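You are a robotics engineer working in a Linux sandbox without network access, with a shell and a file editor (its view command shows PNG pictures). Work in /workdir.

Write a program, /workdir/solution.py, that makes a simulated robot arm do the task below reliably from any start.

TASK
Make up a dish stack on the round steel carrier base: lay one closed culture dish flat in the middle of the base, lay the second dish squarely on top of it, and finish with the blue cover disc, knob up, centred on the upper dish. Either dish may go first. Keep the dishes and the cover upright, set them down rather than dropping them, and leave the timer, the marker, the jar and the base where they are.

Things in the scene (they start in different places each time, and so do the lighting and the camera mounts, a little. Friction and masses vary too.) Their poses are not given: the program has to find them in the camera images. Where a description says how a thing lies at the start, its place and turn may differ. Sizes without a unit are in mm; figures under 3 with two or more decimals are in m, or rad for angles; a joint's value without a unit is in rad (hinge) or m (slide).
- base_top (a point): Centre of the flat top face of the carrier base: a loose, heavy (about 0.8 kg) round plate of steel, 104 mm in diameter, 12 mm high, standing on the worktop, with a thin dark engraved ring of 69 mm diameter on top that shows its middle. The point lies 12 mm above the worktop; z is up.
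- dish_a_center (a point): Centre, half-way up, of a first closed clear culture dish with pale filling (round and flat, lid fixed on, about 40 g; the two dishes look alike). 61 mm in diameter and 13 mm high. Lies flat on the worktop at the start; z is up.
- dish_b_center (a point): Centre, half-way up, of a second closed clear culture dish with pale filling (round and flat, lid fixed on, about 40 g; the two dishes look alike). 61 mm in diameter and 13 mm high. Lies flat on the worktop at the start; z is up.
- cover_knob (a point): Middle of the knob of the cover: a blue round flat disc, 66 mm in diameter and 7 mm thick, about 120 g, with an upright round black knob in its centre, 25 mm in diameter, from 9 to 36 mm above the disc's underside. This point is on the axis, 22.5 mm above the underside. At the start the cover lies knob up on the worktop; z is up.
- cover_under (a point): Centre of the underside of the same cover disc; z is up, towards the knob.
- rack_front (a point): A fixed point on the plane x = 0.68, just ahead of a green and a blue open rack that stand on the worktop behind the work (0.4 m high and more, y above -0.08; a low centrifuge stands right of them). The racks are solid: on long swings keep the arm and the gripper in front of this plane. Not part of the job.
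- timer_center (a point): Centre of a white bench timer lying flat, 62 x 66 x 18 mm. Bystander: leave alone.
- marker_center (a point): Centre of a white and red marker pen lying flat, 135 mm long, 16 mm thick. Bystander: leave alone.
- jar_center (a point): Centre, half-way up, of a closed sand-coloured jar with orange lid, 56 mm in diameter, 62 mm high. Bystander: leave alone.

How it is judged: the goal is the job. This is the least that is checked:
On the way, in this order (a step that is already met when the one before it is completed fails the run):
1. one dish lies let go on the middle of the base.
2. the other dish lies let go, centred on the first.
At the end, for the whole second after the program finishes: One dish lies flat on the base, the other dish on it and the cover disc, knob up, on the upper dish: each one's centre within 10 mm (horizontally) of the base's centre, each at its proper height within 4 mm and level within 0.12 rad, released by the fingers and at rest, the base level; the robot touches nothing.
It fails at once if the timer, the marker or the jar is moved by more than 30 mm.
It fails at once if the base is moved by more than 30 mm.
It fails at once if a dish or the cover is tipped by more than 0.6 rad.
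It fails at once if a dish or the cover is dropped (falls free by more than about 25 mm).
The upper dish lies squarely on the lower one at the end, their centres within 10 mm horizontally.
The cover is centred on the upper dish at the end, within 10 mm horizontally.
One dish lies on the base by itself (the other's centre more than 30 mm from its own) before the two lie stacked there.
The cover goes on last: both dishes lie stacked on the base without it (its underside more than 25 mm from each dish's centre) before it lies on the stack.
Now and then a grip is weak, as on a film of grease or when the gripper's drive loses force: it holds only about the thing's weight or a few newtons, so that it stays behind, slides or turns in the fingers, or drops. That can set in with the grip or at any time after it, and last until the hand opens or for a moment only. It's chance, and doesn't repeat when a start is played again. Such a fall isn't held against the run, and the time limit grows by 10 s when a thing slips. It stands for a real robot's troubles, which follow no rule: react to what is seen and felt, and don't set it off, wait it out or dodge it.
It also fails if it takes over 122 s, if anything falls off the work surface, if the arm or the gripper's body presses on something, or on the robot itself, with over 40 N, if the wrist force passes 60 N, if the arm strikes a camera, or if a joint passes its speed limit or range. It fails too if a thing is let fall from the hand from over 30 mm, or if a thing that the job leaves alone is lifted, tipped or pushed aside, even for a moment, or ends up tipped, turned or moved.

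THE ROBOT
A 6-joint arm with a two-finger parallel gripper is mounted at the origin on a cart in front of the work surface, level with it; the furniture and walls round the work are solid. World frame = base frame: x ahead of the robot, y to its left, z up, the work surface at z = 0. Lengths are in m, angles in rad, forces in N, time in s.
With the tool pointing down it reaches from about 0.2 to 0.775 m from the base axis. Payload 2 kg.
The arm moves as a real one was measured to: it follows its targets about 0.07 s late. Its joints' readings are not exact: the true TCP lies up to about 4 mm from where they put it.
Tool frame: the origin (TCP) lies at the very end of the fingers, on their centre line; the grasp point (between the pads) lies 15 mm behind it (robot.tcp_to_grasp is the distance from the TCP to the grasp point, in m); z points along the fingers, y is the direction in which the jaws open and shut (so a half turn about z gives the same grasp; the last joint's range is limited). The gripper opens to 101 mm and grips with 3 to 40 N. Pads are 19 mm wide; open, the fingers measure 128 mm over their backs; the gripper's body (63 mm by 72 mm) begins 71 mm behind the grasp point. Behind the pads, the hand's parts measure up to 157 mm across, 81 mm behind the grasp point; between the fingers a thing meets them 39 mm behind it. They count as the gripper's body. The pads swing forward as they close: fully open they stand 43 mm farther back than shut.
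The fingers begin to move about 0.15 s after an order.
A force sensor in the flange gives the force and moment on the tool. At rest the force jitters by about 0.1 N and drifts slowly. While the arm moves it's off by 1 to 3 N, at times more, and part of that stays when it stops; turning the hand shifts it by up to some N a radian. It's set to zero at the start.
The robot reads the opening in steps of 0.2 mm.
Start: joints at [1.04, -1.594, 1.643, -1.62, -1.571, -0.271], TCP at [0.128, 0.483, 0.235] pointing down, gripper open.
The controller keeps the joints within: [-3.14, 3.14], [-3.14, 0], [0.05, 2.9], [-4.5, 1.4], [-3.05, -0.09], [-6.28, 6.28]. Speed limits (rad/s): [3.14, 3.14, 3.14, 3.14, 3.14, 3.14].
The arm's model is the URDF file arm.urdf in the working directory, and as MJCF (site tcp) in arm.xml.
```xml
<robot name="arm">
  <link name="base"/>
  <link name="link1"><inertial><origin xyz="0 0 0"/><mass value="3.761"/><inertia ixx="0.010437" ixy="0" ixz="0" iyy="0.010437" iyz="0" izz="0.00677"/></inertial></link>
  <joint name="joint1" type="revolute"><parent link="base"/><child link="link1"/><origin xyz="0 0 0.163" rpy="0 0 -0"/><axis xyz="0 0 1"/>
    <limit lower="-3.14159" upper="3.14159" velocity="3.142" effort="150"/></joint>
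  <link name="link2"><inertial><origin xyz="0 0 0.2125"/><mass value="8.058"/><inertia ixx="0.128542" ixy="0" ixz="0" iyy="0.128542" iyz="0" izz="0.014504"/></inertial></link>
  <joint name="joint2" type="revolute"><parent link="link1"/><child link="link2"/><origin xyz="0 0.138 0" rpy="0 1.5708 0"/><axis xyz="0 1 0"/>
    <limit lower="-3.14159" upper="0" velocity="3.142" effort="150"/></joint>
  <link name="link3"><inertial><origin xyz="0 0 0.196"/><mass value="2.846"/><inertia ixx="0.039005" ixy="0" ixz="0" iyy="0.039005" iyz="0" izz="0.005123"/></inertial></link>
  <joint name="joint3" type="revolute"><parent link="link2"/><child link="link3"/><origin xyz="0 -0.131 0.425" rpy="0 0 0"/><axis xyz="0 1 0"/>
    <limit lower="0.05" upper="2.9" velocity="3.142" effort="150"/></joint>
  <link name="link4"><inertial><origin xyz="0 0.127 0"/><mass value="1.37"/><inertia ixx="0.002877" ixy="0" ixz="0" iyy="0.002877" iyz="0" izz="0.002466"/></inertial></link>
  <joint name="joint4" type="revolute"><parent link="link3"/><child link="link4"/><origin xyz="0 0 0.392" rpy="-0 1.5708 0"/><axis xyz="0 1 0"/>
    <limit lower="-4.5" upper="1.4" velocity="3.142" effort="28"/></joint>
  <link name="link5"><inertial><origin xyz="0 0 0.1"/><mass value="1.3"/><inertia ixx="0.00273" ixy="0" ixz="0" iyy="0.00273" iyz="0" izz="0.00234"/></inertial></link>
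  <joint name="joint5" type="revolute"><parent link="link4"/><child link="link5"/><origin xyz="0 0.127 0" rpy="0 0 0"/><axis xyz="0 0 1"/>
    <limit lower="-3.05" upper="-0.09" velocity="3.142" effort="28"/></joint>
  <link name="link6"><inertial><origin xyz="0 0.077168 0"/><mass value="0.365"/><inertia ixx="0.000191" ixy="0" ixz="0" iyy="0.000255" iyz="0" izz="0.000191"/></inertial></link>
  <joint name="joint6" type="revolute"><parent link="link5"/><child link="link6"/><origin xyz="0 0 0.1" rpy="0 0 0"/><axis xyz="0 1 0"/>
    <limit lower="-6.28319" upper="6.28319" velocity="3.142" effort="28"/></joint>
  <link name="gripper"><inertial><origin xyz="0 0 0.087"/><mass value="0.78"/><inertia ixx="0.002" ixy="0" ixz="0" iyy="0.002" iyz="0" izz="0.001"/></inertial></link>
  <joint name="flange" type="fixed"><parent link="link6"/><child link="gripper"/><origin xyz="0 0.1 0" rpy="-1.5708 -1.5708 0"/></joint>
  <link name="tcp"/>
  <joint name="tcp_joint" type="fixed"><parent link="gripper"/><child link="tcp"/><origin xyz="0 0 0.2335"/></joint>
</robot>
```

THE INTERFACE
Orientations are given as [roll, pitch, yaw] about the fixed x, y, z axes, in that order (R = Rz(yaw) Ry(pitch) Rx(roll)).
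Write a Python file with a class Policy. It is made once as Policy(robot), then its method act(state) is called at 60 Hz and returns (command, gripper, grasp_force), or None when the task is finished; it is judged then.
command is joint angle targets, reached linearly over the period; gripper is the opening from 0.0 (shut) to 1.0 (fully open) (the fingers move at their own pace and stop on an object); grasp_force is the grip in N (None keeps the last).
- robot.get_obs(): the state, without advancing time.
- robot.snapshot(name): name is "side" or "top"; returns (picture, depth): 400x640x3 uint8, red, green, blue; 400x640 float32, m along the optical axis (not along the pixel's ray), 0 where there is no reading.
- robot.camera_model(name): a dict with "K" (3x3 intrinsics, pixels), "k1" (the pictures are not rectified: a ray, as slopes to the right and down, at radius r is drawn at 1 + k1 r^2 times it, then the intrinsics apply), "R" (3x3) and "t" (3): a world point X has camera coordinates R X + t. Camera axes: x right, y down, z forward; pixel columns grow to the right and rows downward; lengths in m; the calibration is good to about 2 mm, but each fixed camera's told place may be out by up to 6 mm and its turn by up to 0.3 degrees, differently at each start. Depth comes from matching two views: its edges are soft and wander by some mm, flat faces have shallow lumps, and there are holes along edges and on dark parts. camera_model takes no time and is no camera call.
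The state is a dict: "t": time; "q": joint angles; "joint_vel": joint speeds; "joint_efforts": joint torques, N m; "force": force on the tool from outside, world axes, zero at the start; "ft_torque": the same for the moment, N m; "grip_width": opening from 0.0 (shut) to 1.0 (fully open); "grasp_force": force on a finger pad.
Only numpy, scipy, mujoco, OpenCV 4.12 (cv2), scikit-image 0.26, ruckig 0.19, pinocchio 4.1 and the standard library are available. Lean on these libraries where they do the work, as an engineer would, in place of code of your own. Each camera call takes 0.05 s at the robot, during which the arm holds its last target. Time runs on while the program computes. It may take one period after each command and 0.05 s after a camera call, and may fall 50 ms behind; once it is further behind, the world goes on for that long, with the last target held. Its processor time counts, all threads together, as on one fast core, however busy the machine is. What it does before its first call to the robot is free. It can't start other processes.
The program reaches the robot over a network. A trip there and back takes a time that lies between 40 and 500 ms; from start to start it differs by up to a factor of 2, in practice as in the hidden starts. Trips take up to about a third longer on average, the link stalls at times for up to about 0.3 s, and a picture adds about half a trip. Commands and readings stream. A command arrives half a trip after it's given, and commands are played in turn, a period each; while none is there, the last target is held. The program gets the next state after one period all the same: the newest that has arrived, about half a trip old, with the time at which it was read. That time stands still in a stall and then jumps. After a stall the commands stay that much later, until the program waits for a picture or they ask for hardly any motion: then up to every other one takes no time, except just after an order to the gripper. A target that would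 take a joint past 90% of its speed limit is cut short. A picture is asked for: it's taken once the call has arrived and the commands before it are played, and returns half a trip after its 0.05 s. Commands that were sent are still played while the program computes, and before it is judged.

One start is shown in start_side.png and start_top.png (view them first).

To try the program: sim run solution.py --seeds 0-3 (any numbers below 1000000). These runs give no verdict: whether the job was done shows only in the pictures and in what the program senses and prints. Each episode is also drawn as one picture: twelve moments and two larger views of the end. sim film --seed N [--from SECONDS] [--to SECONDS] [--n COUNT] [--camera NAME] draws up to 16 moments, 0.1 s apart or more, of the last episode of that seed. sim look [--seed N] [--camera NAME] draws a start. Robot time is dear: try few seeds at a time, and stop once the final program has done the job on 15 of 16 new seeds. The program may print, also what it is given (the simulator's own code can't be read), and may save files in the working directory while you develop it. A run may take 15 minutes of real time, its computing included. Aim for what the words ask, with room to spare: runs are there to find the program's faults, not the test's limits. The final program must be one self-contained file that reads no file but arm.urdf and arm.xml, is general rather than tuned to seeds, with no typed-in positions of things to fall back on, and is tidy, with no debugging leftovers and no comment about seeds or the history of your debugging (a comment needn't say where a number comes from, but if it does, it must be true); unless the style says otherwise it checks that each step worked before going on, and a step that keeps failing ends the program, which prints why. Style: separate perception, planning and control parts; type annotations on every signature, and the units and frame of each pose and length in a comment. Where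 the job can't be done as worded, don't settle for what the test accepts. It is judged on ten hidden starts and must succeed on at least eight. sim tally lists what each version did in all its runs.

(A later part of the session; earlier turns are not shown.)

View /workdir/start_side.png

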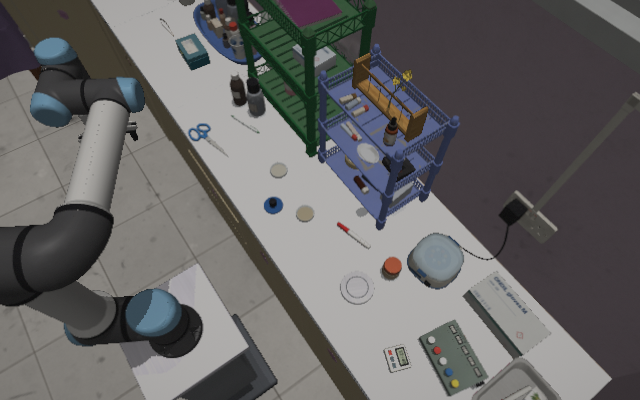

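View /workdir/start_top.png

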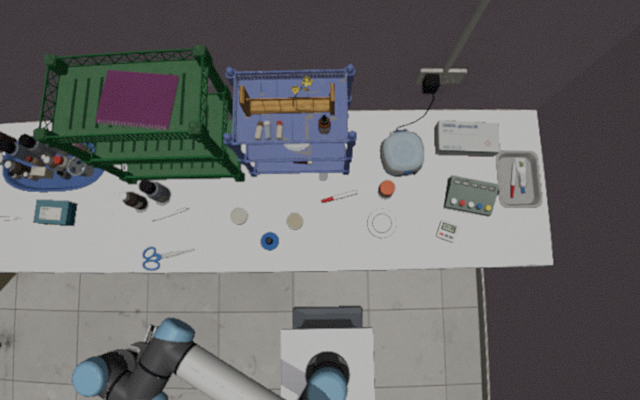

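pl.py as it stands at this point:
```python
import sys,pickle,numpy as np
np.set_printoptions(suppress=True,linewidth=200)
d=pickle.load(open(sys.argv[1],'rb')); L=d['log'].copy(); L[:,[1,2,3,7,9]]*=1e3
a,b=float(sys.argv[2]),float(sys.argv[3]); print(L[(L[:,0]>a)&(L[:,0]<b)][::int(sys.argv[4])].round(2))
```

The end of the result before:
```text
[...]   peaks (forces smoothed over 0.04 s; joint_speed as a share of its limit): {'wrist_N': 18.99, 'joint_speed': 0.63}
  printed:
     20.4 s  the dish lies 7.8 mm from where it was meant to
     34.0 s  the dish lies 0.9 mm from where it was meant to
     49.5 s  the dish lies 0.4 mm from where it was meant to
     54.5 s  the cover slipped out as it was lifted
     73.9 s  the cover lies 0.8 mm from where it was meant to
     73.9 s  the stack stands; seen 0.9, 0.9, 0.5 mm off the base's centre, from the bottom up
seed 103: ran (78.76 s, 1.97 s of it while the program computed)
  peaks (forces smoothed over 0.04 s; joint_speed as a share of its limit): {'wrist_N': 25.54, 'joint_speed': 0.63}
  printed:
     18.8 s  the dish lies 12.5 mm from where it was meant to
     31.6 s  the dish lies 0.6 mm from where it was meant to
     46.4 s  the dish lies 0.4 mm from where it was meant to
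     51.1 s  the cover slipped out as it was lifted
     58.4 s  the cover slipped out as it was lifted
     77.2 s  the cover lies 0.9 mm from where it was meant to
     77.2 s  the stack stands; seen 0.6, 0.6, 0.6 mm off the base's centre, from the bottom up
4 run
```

```bash
cd /workdir; sim film --seed 103 --from 49.5 --to 52 --n 12 --camera side; sim run dbg.py --seeds 103,101 | grep -v drawn
```

```text
picture: /workdir/pics/part_0_103.png
seed 103: ran (64.16 s, 1.35 s of it while the program computed)
  peaks (forces smoothed over 0.04 s; joint_speed as a share of its limit): {'wrist_N': 25.41, 'joint_speed': 0.63}
  printed:
       PLAN dish [572.9 147.5] 0.0 [0. 0.] -> [470.2  98.6] 12 yaw 0.60 -0.97 lean 0.00 open 90 caut 1 carry 27 spread 5.0 b [0. 0.]
         creep 3.9-7.4 touched False above floor 0.3 w 90.0 F 0.0
         creep 10.9-15.1 touched True above floor 2.0 w 59.7 F 13.7
     18.9 s  the dish lies 12.4 mm from where it was meant to
       PLAN dish [465.7 110.2] 12.0 [0. 0.] -> [470.2  98.6] 12 yaw 0.60 0.60 lean 0.00 open 80 caut 0 carry 27 spread 1.5 b [ 2.4 -8.8]
         creep 24.1-28.1 touched True above floor 2.9 w 59.7 F 13.7
     31.8 s  the dish lies 0.8 mm from where it was meant to
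       PLAN dish [ 543.6 -206.6] 0.0 [0. 0.] -> [470.1  99. ] 25 yaw 0.43 0.43 lean 0.00 open 78 caut 0 carry 40 spread 0.9 b [ 2.9 -9.1]
         creep 38.6-42.8 touched True above floor 2.1 w 59.7 F 13.5
     46.5 s  the dish lies 0.5 mm from where it was meant to
       PLAN cover [428.6 328.1] 0.0 [0. 0.] -> [470.3  99. ] 38 yaw 0.60 0.60 lean 0.00 open 54 caut 0 carry 66 spread 0.9 b [ 2.9 -9.2]
         creep 52.1-59.2 touched True above floor 2.3 w 24.4 F 11.2
     62.6 s  the cover lies 0.8 mm from where it was meant to
     62.6 s  the stack stands; seen 0.8, 0.8, 0.7 mm off the base's centre, from the bottom up
    data/r219029_2532.pk
seed 101: ran (71.52 s, 1.18 s of it while the program computed)
  peaks (forces smoothed over 0.04 s; joint_speed as a share of its limit): {'wrist_N': 15.77, 'joint_speed': 0.63}
  printed:
       PLAN dish [470.5 129.6] 0.0 [0. 0.] -> [540.8 382.9] 12 yaw 0.60 -0.97 lean 0.00 open 90 caut 1 carry 27 spread 5.0 b [0. 0.]
         creep 4.0-8.4 touched False above floor 0.4 w 90.0 F 0.0
         creep 12.4-16.7 touched True above floor 3.8 w 59.7 F 13.6
     20.4 s  the dish lies 7.2 mm from where it was meant to
       PLAN dish [542.8 376. ] 12.0 [0. 0.] -> [540.8 382.9] 12 yaw 0.60 0.60 lean 0.00 open 81 caut 0 carry 27 spread 1.8 b [-0.5  4.6]
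         creep 25.5-30.3 touched True above floor 2.8 w 59.9 F 13.6
     34.0 s  the dish lies 0.5 mm from where it was meant to
       PLAN dish [ 624.8 -210.3] 0.0 [0. 0.] -> [540.9 382.7] 25 yaw 0.25 0.25 lean 0.00 open 78 caut 0 carry 40 spread 0.9 b [-0.8  4.9]
         creep 42.8-47.6 touched True above floor 2.8 w 59.9 F 13.5
     51.2 s  the dish lies 0.4 mm from where it was meant to
       PLAN cover [ 480.4 -117.3] 0.0 [0. 0.] -> [541.  382.6] 38 yaw 0.60 0.60 lean 0.00 open 54 caut 0 carry 66 spread 0.9 b [-0.8  5.1]
         creep 58.8-66.4 touched True above floor 3.8 w 24.1 F 11.4
     69.9 s  the cover lies 1.2 mm from where it was meant to
     69.9 s  the stack stands; seen 0.5, 0.7, 1.0 mm off the base's centre, from the bottom up
    data/r219031_2533.pk
2 run
```

```bash
cd /workdir; python pl.py data/r219029_2532.pk 49.2 51.2 4
```

View /workdir/pics/part_0_103.png

```text
[[ 49.21 431.5  318.92  12.18  -1.36  -1.19  -1.08  35.99   0.    18.  ]
 [ 49.28 431.52 318.87  12.47  -1.02  -0.9   -0.51  32.48   0.    18.  ]
 [ 49.33 431.53 318.88  12.65  -1.43  -0.82  -0.26  30.06   0.    18.  ]
 [ 49.41 431.57 318.88  12.81  -1.28  -0.97  -0.13  27.21   0.25  18.  ]
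 [ 49.48 431.57 318.86  12.82  -1.25  -1.29  -0.26  25.67   0.19  18.  ]
 [ 49.54 431.55 318.88  12.84  -1.1   -1.18   0.14  25.02   0.84  18.  ]
 [ 49.61 431.66 318.96  13.    -1.34  -1.43   1.7   24.36  10.52  18.  ]
 [ 49.68 431.64 318.9   12.97  -1.29  -1.46   1.57  24.36  10.53  18.  ]
 [ 49.74 431.66 318.93  13.    -1.12  -1.53   1.54  24.36  10.53  18.  ]
 [ 49.81 431.63 318.93  12.98  -1.32  -1.18   1.61  24.36  10.53  18.  ]
 [ 49.88 431.61 318.92  12.97  -0.63  -1.1    0.46  24.36  10.45  18.  ]
 [ 49.94 431.37 318.82  13.37  -0.96  -1.15  -2.09  24.36  10.82  18.  ]
 [ 50.01 431.23 318.74  15.71  -0.45  -1.39  -2.92  24.36  10.82  18.  ]
 [ 50.08 431.18 318.72  21.    -0.97  -1.29  -3.08  24.36  10.82  18.  ]
 [ 50.14 431.19 318.73  29.4   -0.4   -1.28  -3.5   24.36  10.82  18.  ]
 [ 50.21 431.29 318.78  40.1   -0.59  -1.41  -1.86  24.36  10.82  18.  ]
 [ 50.28 431.44 318.84  51.69  -1.06  -0.61  -1.42  24.36  10.83  18.  ]
 [ 50.34 431.6  318.95  62.39  -1.14  -2.19  -1.09  24.36  10.83  18.  ]
 [ 50.41 431.69 318.95  70.72  -0.39  -1.77  -0.73  24.36  10.83  18.  ]
 [ 50.48 431.69 319.01  76.03  -1.31  -1.25  -1.18  24.36  10.83  18.  ]
 [ 50.54 431.66 318.97  78.36  -0.79  -1.17  -1.05  24.36  10.83  18.  ]
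 [ 50.61 431.57 318.91  78.81  -0.25  -1.04  -1.29  24.36  10.83  18.  ]
 [ 50.68 431.5  318.89  78.81  -0.43  -0.95  -0.96  24.36  10.83  18.  ]
 [ 50.74 431.44 318.86  78.74  -0.04  -0.89  -1.01  24.36  10.83  18.  ]
 [ 50.81 431.45 318.86  78.74  -0.11  -1.14  -0.9   24.36  10.83  18.  ]
 [ 50.88 431.44 318.78  78.72  -0.2   -1.02  -1.    24.36  10.83  18.  ]
 [ 50.94 431.58 317.87  78.72  -0.68   0.28  -1.87  24.36  10.83  18.  ]
 [ 51.01 432.07 314.8   78.65  -1.32  -0.23  -0.92  24.36  10.83  18.  ]
 [ 51.08 433.21 308.88  78.68   0.23  -0.45  -1.35  24.36  10.83  18.  ]
 [ 51.14 434.86 299.87  78.68  -0.75  -0.45  -1.05  24.36  10.83  18.  ]]
```

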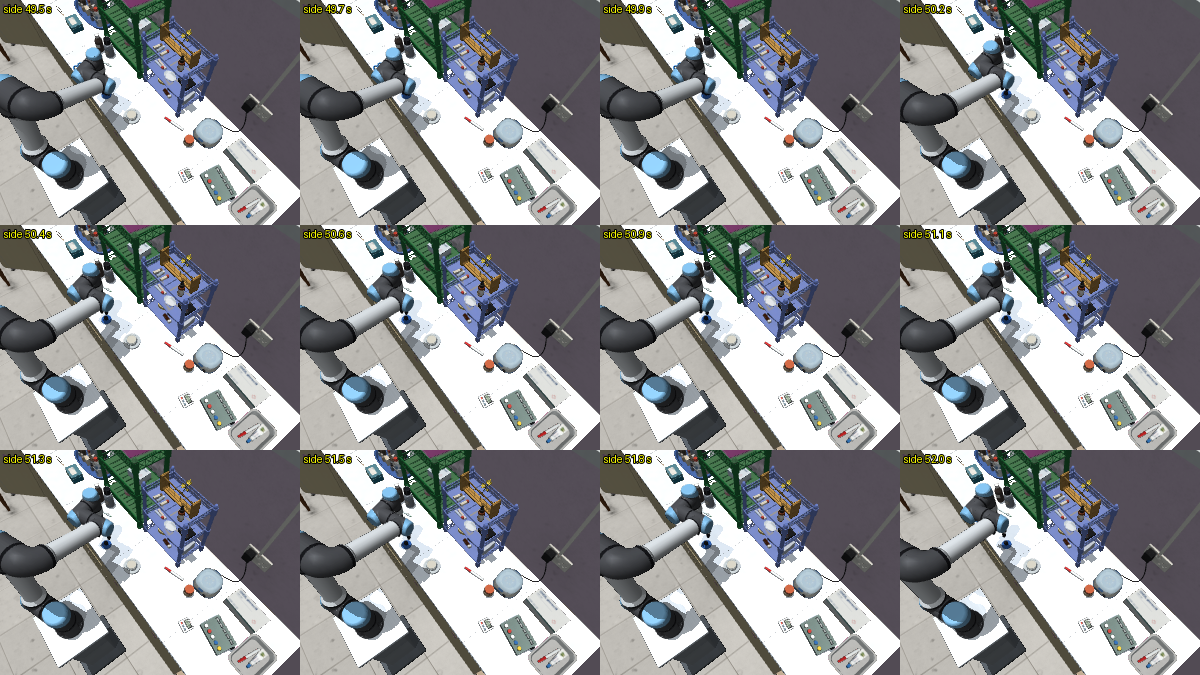

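```bash
cd /workdir; sim run solution.py --seeds 104-109 | grep -v drawn
```

```text
seed 104: ran (62.87 s, 1.37 s of it while the program computed)
  peaks (forces smoothed over 0.04 s; joint_speed as a share of its limit): {'wrist_N': 25.21, 'joint_speed': 0.63}
  printed:
     18.3 s  the dish lies 10.6 mm from where it was meant to
     30.8 s  the dish lies 2.2 mm from where it was meant to
     44.9 s  the dish lies 1.0 mm from where it was meant to
     61.4 s  the cover lies 1.3 mm from where it was meant to
     61.4 s  the stack stands; seen 2.2, 1.7, 2.1 mm off the base's centre, from the bottom up
seed 105: ran (60.28 s, 1.28 s of it while the program computed)
  peaks (forces smoothed over 0.04 s; joint_speed as a share of its limit): {'wrist_N': 21.03, 'joint_speed': 0.63}
  printed:
     21.8 s  the dish lies 2.7 mm from where it was meant to
     40.1 s  the dish lies 2.0 mm from where it was meant to
     58.7 s  the cover lies 0.3 mm from where it was meant to
     58.7 s  the stack stands; seen 2.7, 3.3, 1.9 mm off the base's centre, from the bottom up
seed 106: ran (61.23 s, 1.44 s of it while the program computed)
  peaks (forces smoothed over 0.04 s; joint_speed as a share of its limit): {'wrist_N': 21.72, 'joint_speed': 0.63}
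  printed:
     18.4 s  the dish lies 10.3 mm from where it was meant to
     30.4 s  the dish lies 0.7 mm from where it was meant to
     44.7 s  the dish lies 0.7 mm from where it was meant to
     59.7 s  the cover lies 0.6 mm from where it was meant to
     59.7 s  the stack stands; seen 0.7, 0.4, 0.5 mm off the base's centre, from the bottom up
seed 107: ran (59.41 s, 1.48 s of it while the program computed)
  peaks (forces smoothed over 0.04 s; joint_speed as a share of its limit): {'wrist_N': 18.13, 'joint_speed': 0.63}
  printed:
     16.3 s  the dish lies 7.7 mm from where it was meant to
     27.8 s  the dish lies 1.2 mm from where it was meant to
     40.9 s  the dish lies 0.4 mm from where it was meant to
     57.9 s  the cover lies 1.2 mm from where it was meant to
     57.9 s  the stack stands; seen 1.2, 0.6, 1.3 mm off the base's centre, from the bottom up
seed 108: ran (58.24 s, 1.0 s of it while the program computed)
  peaks (forces smoothed over 0.04 s; joint_speed as a share of its limit): {'wrist_N': 21.71, 'joint_speed': 0.63}
  printed:
     21.7 s  the dish lies 3.4 mm from where it was meant to
     37.9 s  the dish lies 0.9 mm from where it was meant to
     56.6 s  the cover lies 1.4 mm from where it was meant to
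     56.6 s  the stack stands; seen 3.4, 2.4, 0.8 mm off the base's centre, from the bottom up
seed 109: ran (64.68 s, 1.0 s of it while the program computed)
  peaks (forces smoothed over 0.04 s; joint_speed as a share of its limit): {'wrist_N': 26.15, 'joint_speed': 0.63}
  printed:
     19.0 s  the dish lies 7.7 mm from where it was meant to
     31.6 s  the dish lies 0.7 mm from where it was meant to
     45.1 s  the dish lies 1.6 mm from where it was meant to
     63.1 s  the cover lies 0.6 mm from where it was meant to
     63.1 s  the stack stands; seen 0.7, 1.7, 1.3 mm off the base's centre, from the bottom up
6 run
```

```bash
cd /workdir; sim run solution.py --seeds 110-115 | grep -v drawn; sim tally solution.py; ls pics
```

```text
seed 110: ran (63.68 s, 1.34 s of it while the program computed)
  peaks (forces smoothed over 0.04 s; joint_speed as a share of its limit): {'wrist_N': 22.69, 'joint_speed': 0.63}
  printed:
     18.7 s  the dish lies 11.9 mm from where it was meant to
     31.7 s  the dish lies 0.5 mm from where it was meant to
     46.4 s  the dish lies 1.4 mm from where it was meant to
     62.2 s  the cover lies 0.2 mm from where it was meant to
     62.2 s  the stack stands; seen 0.5, 1.6, 1.0 mm off the base's centre, from the bottom up
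seed 111: ran (77.84 s, 1.18 s of it while the program computed)
  peaks (forces smoothed over 0.04 s; joint_speed as a share of its limit): {'wrist_N': 20.47, 'joint_speed': 0.64}
  printed:
     23.8 s  the dish lies 5.0 mm from where it was meant to
     39.5 s  the dish lies 2.9 mm from where it was meant to
     56.8 s  the dish lies 2.6 mm from where it was meant to
     76.2 s  the cover lies 1.8 mm from where it was meant to
     76.2 s  the stack stands; seen 2.9, 2.5, 2.9 mm off the base's centre, from the bottom up
seed 112: ran (68.39 s, 1.43 s of it while the program computed)
  peaks (forces smoothed over 0.04 s; joint_speed as a share of its limit): {'wrist_N': 11.42, 'joint_speed': 0.63}
  printed:
     22.6 s  the dish lies 2.6 mm from where it was meant to
     28.8 s  the dish slipped out as it was lifted
     49.2 s  the dish lies 0.9 mm from where it was meant to
     66.8 s  the cover lies 0.9 mm from where it was meant to
     66.8 s  the stack stands; seen 1.8, 1.3, 0.5 mm off the base's centre, from the bottom up
seed 113: ran (48.92 s, 1.07 s of it while the program computed)
  peaks (forces smoothed over 0.04 s; joint_speed as a share of its limit): {'wrist_N': 21.04, 'joint_speed': 0.63}
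  printed:
     17.9 s  the dish lies 2.4 mm from where it was meant to
     32.0 s  the dish lies 1.1 mm from where it was meant to
     47.4 s  the cover lies 0.8 mm from where it was meant to
     47.4 s  the stack stands; seen 2.4, 1.7, 0.7 mm off the base's centre, from the bottom up
seed 114: ran (70.25 s, 1.64 s of it while the program computed)
  peaks (forces smoothed over 0.04 s; joint_speed as a share of its limit): {'wrist_N': 21.48, 'joint_speed': 0.63}
  printed:
     18.3 s  the dish lies 6.6 mm from where it was meant to
     23.3 s  the dish slipped out as it was lifted
     38.5 s  the dish lies 1.5 mm from where it was meant to
     53.3 s  the dish lies 0.6 mm from where it was meant to
     68.7 s  the cover lies 0.7 mm from where it was meant to
     68.7 s  the stack stands; seen 1.5, 0.9, 0.9 mm off the base's centre, from the bottom up
seed 115: ran (68.89 s, 1.09 s of it while the program computed)
  peaks (forces smoothed over 0.04 s; joint_speed as a share of its limit): {'wrist_N': 22.61, 'joint_speed': 0.63}
  printed:
     20.6 s  the dish lies 4.1 mm from where it was meant to
     34.2 s  the dish lies 0.8 mm from where it was meant to
     49.3 s  the dish lies 2.0 mm from where it was meant to
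     67.3 s  the cover lies 1.2 mm from where it was meant to
     67.3 s  the stack stands; seen 0.8, 2.2, 2.2 mm off the base's centre, from the bottom up
6 run
version 1, cap.py: 6 runs, on seeds 0-5; peak wrist force 0 N, highest fall 0 mm, largest shift of a thing to be left alone 0 mm
version 2, exp1.py: 1 runs, on seeds 0; peak wrist force 53 N, highest fall 0 mm, largest shift of a thing to be left alone 0 mm
version 3, dbg.py: 6 runs, on seeds 0-1,11,15,17,27; peak wrist force 19 N, highest fall 0 mm, largest shift of a thing to be left alone 0 mm
version 4, dbg.py: 4 runs, on seeds 5,11,27-28; peak wrist force 20 N, highest fall 0 mm, largest shift of a thing to be left alone 0 mm
version 5, injA.py: 1 runs, on seeds 2; peak wrist force 16 N, highest fall 1 mm, largest shift of a thing to be left alone 0 mm
version 6, injB.py: 1 runs, on seeds 3; peak wrist force 21 N, highest fall 3 mm, largest shift of a thing to be left alone 0 mm
version 7, injC.py: 1 runs, on seeds 4; peak wrist force 18 N, highest fall 43 mm, largest shift of a thing to be left alone 0 mm
version 8, solution.py as it stands: 16 runs, on seeds 100-115; peak wrist force 26 N, highest fall 0 mm, largest shift of a thing to be left alone 0 mm
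version 9, dbg.py: 2 runs, on seeds 101,103; peak wrist force 25 N, highest fall 0 mm, largest shift of a thing to be left alone 0 mm
film_13_11.png
film_13_15.png
film_13_17.png
film_13_27.png
film_17_11.png
film_17_27.png
film_17_28.png
film_17_5.png
film_18_2.png
film_19_3.png
film_20_4.png
film_24_100.png
film_24_101.png
film_24_102.png
film_24_103.png
film_26_101.png
film_26_103.png
film_32_104.png
film_32_105.png
film_32_106.png
film_32_107.png
film_32_108.png
film_32_109.png
film_38_110.png
film_38_111.png
film_38_112.png
film_38_113.png
film_38_114.png
film_38_115.png
film_7_0.png
film_9_0.png
film_9_1.png
look_1.png
look_2.png
part_0_103.png
```

```bash
cd /workdir; python - <<'E'
import cv2,glob,numpy as np
T=[]
for s in range(100,116):
    im=cv2.imread(sorted(glob.glob(f'pics/film_*_{s}.png'))[0]); row=[]
    for x0,box in((0,(170,280,150,440)),(600,(130,330,220,420))):
        p=im[675:,x0:x0+600]; b,g,r=[p[...,i].astype(int) for i in range(3)]
        m=((b>r*1.9)&(b>g*1.3)&(b>70)).astype('f4'); k=np.zeros_like(m); k[box[0]:box[1],box[2]:box[3]]=1
        y,x=np.unravel_index(np.argmax(cv2.GaussianBlur(m*k,(0,0),6)),m.shape)
        row.append(cv2.resize(p[y-28:y+32,x-30:x+30],None,fx=3.5,fy=3.5,interpolation=cv2.INTER_CUBIC))
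    t=np.hstack(row); cv2.putText(t,str(s),(3,18),0,.6,(0,0,255),2); T.append(t)
cv2.imwrite('o.png',np.vstack([np.hstack(T[i:i+4]) for i in range(0,16,4)]))
E
grep -n -i -E "seed|debug|todo" solution.py; python - <<'E'
import ast
t=ast.parse(open('/workdir/solution.py').read())
print([n.name for n in ast.walk(t) if isinstance(n,ast.FunctionDef) and (n.returns is None or any(a.annotation is None and a.arg!='self' for a in n.args.args))])
names={n.id for n in ast.walk(t) if isinstance(n,ast.Name) and isinstance(n.ctx,ast.Load)}
print([x.id for n in t.body if isinstance(n,ast.Assign) for x in n.targets if x.id not in names])
E
```

View /workdir/o.png

```text
[]
[]
```

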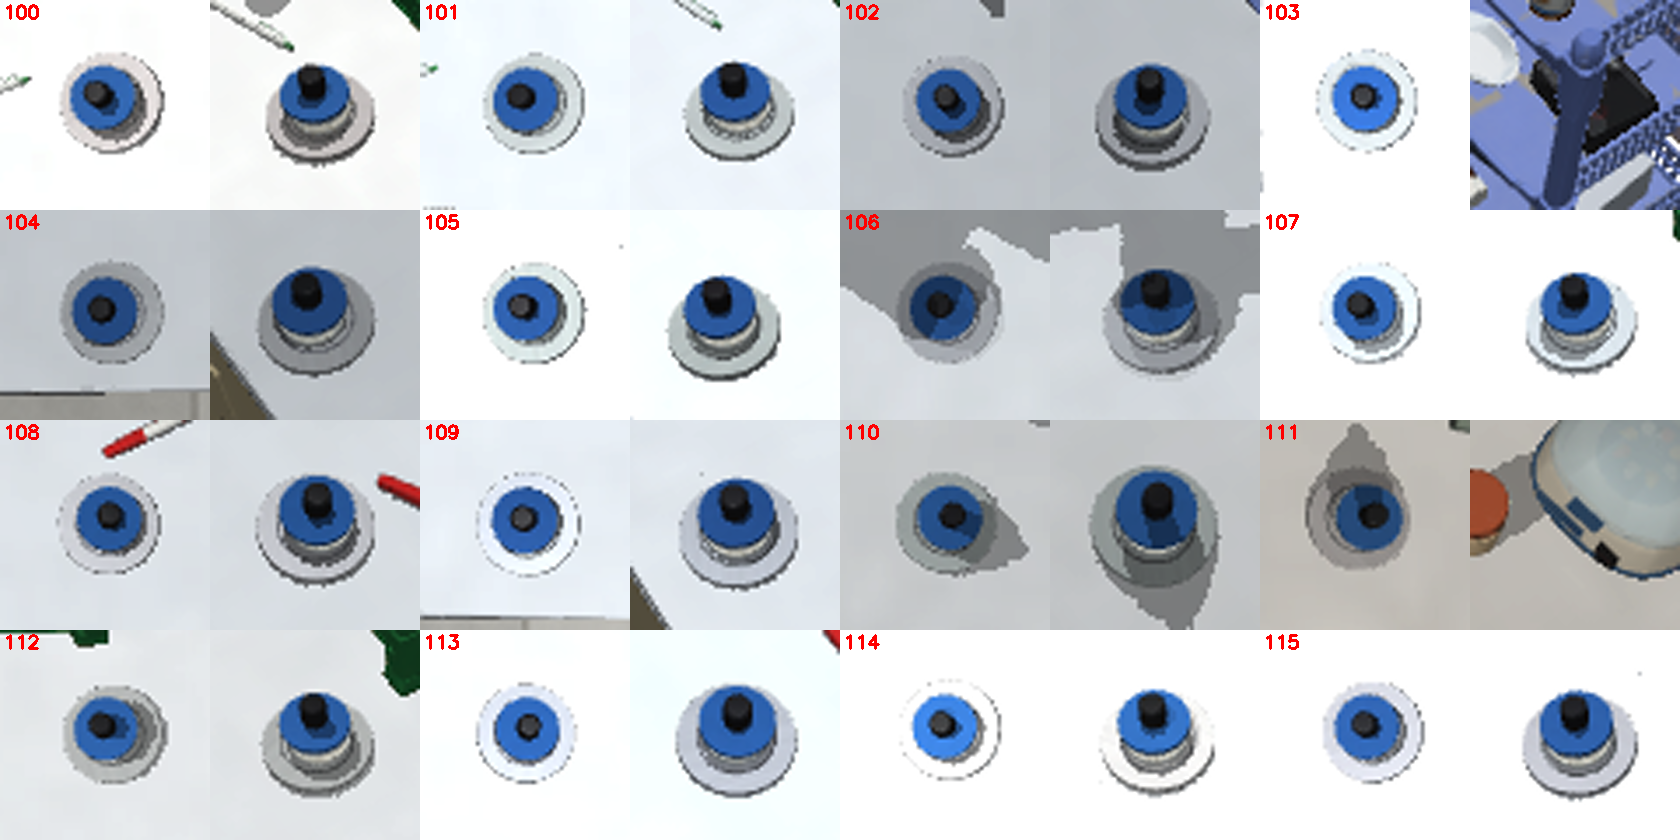

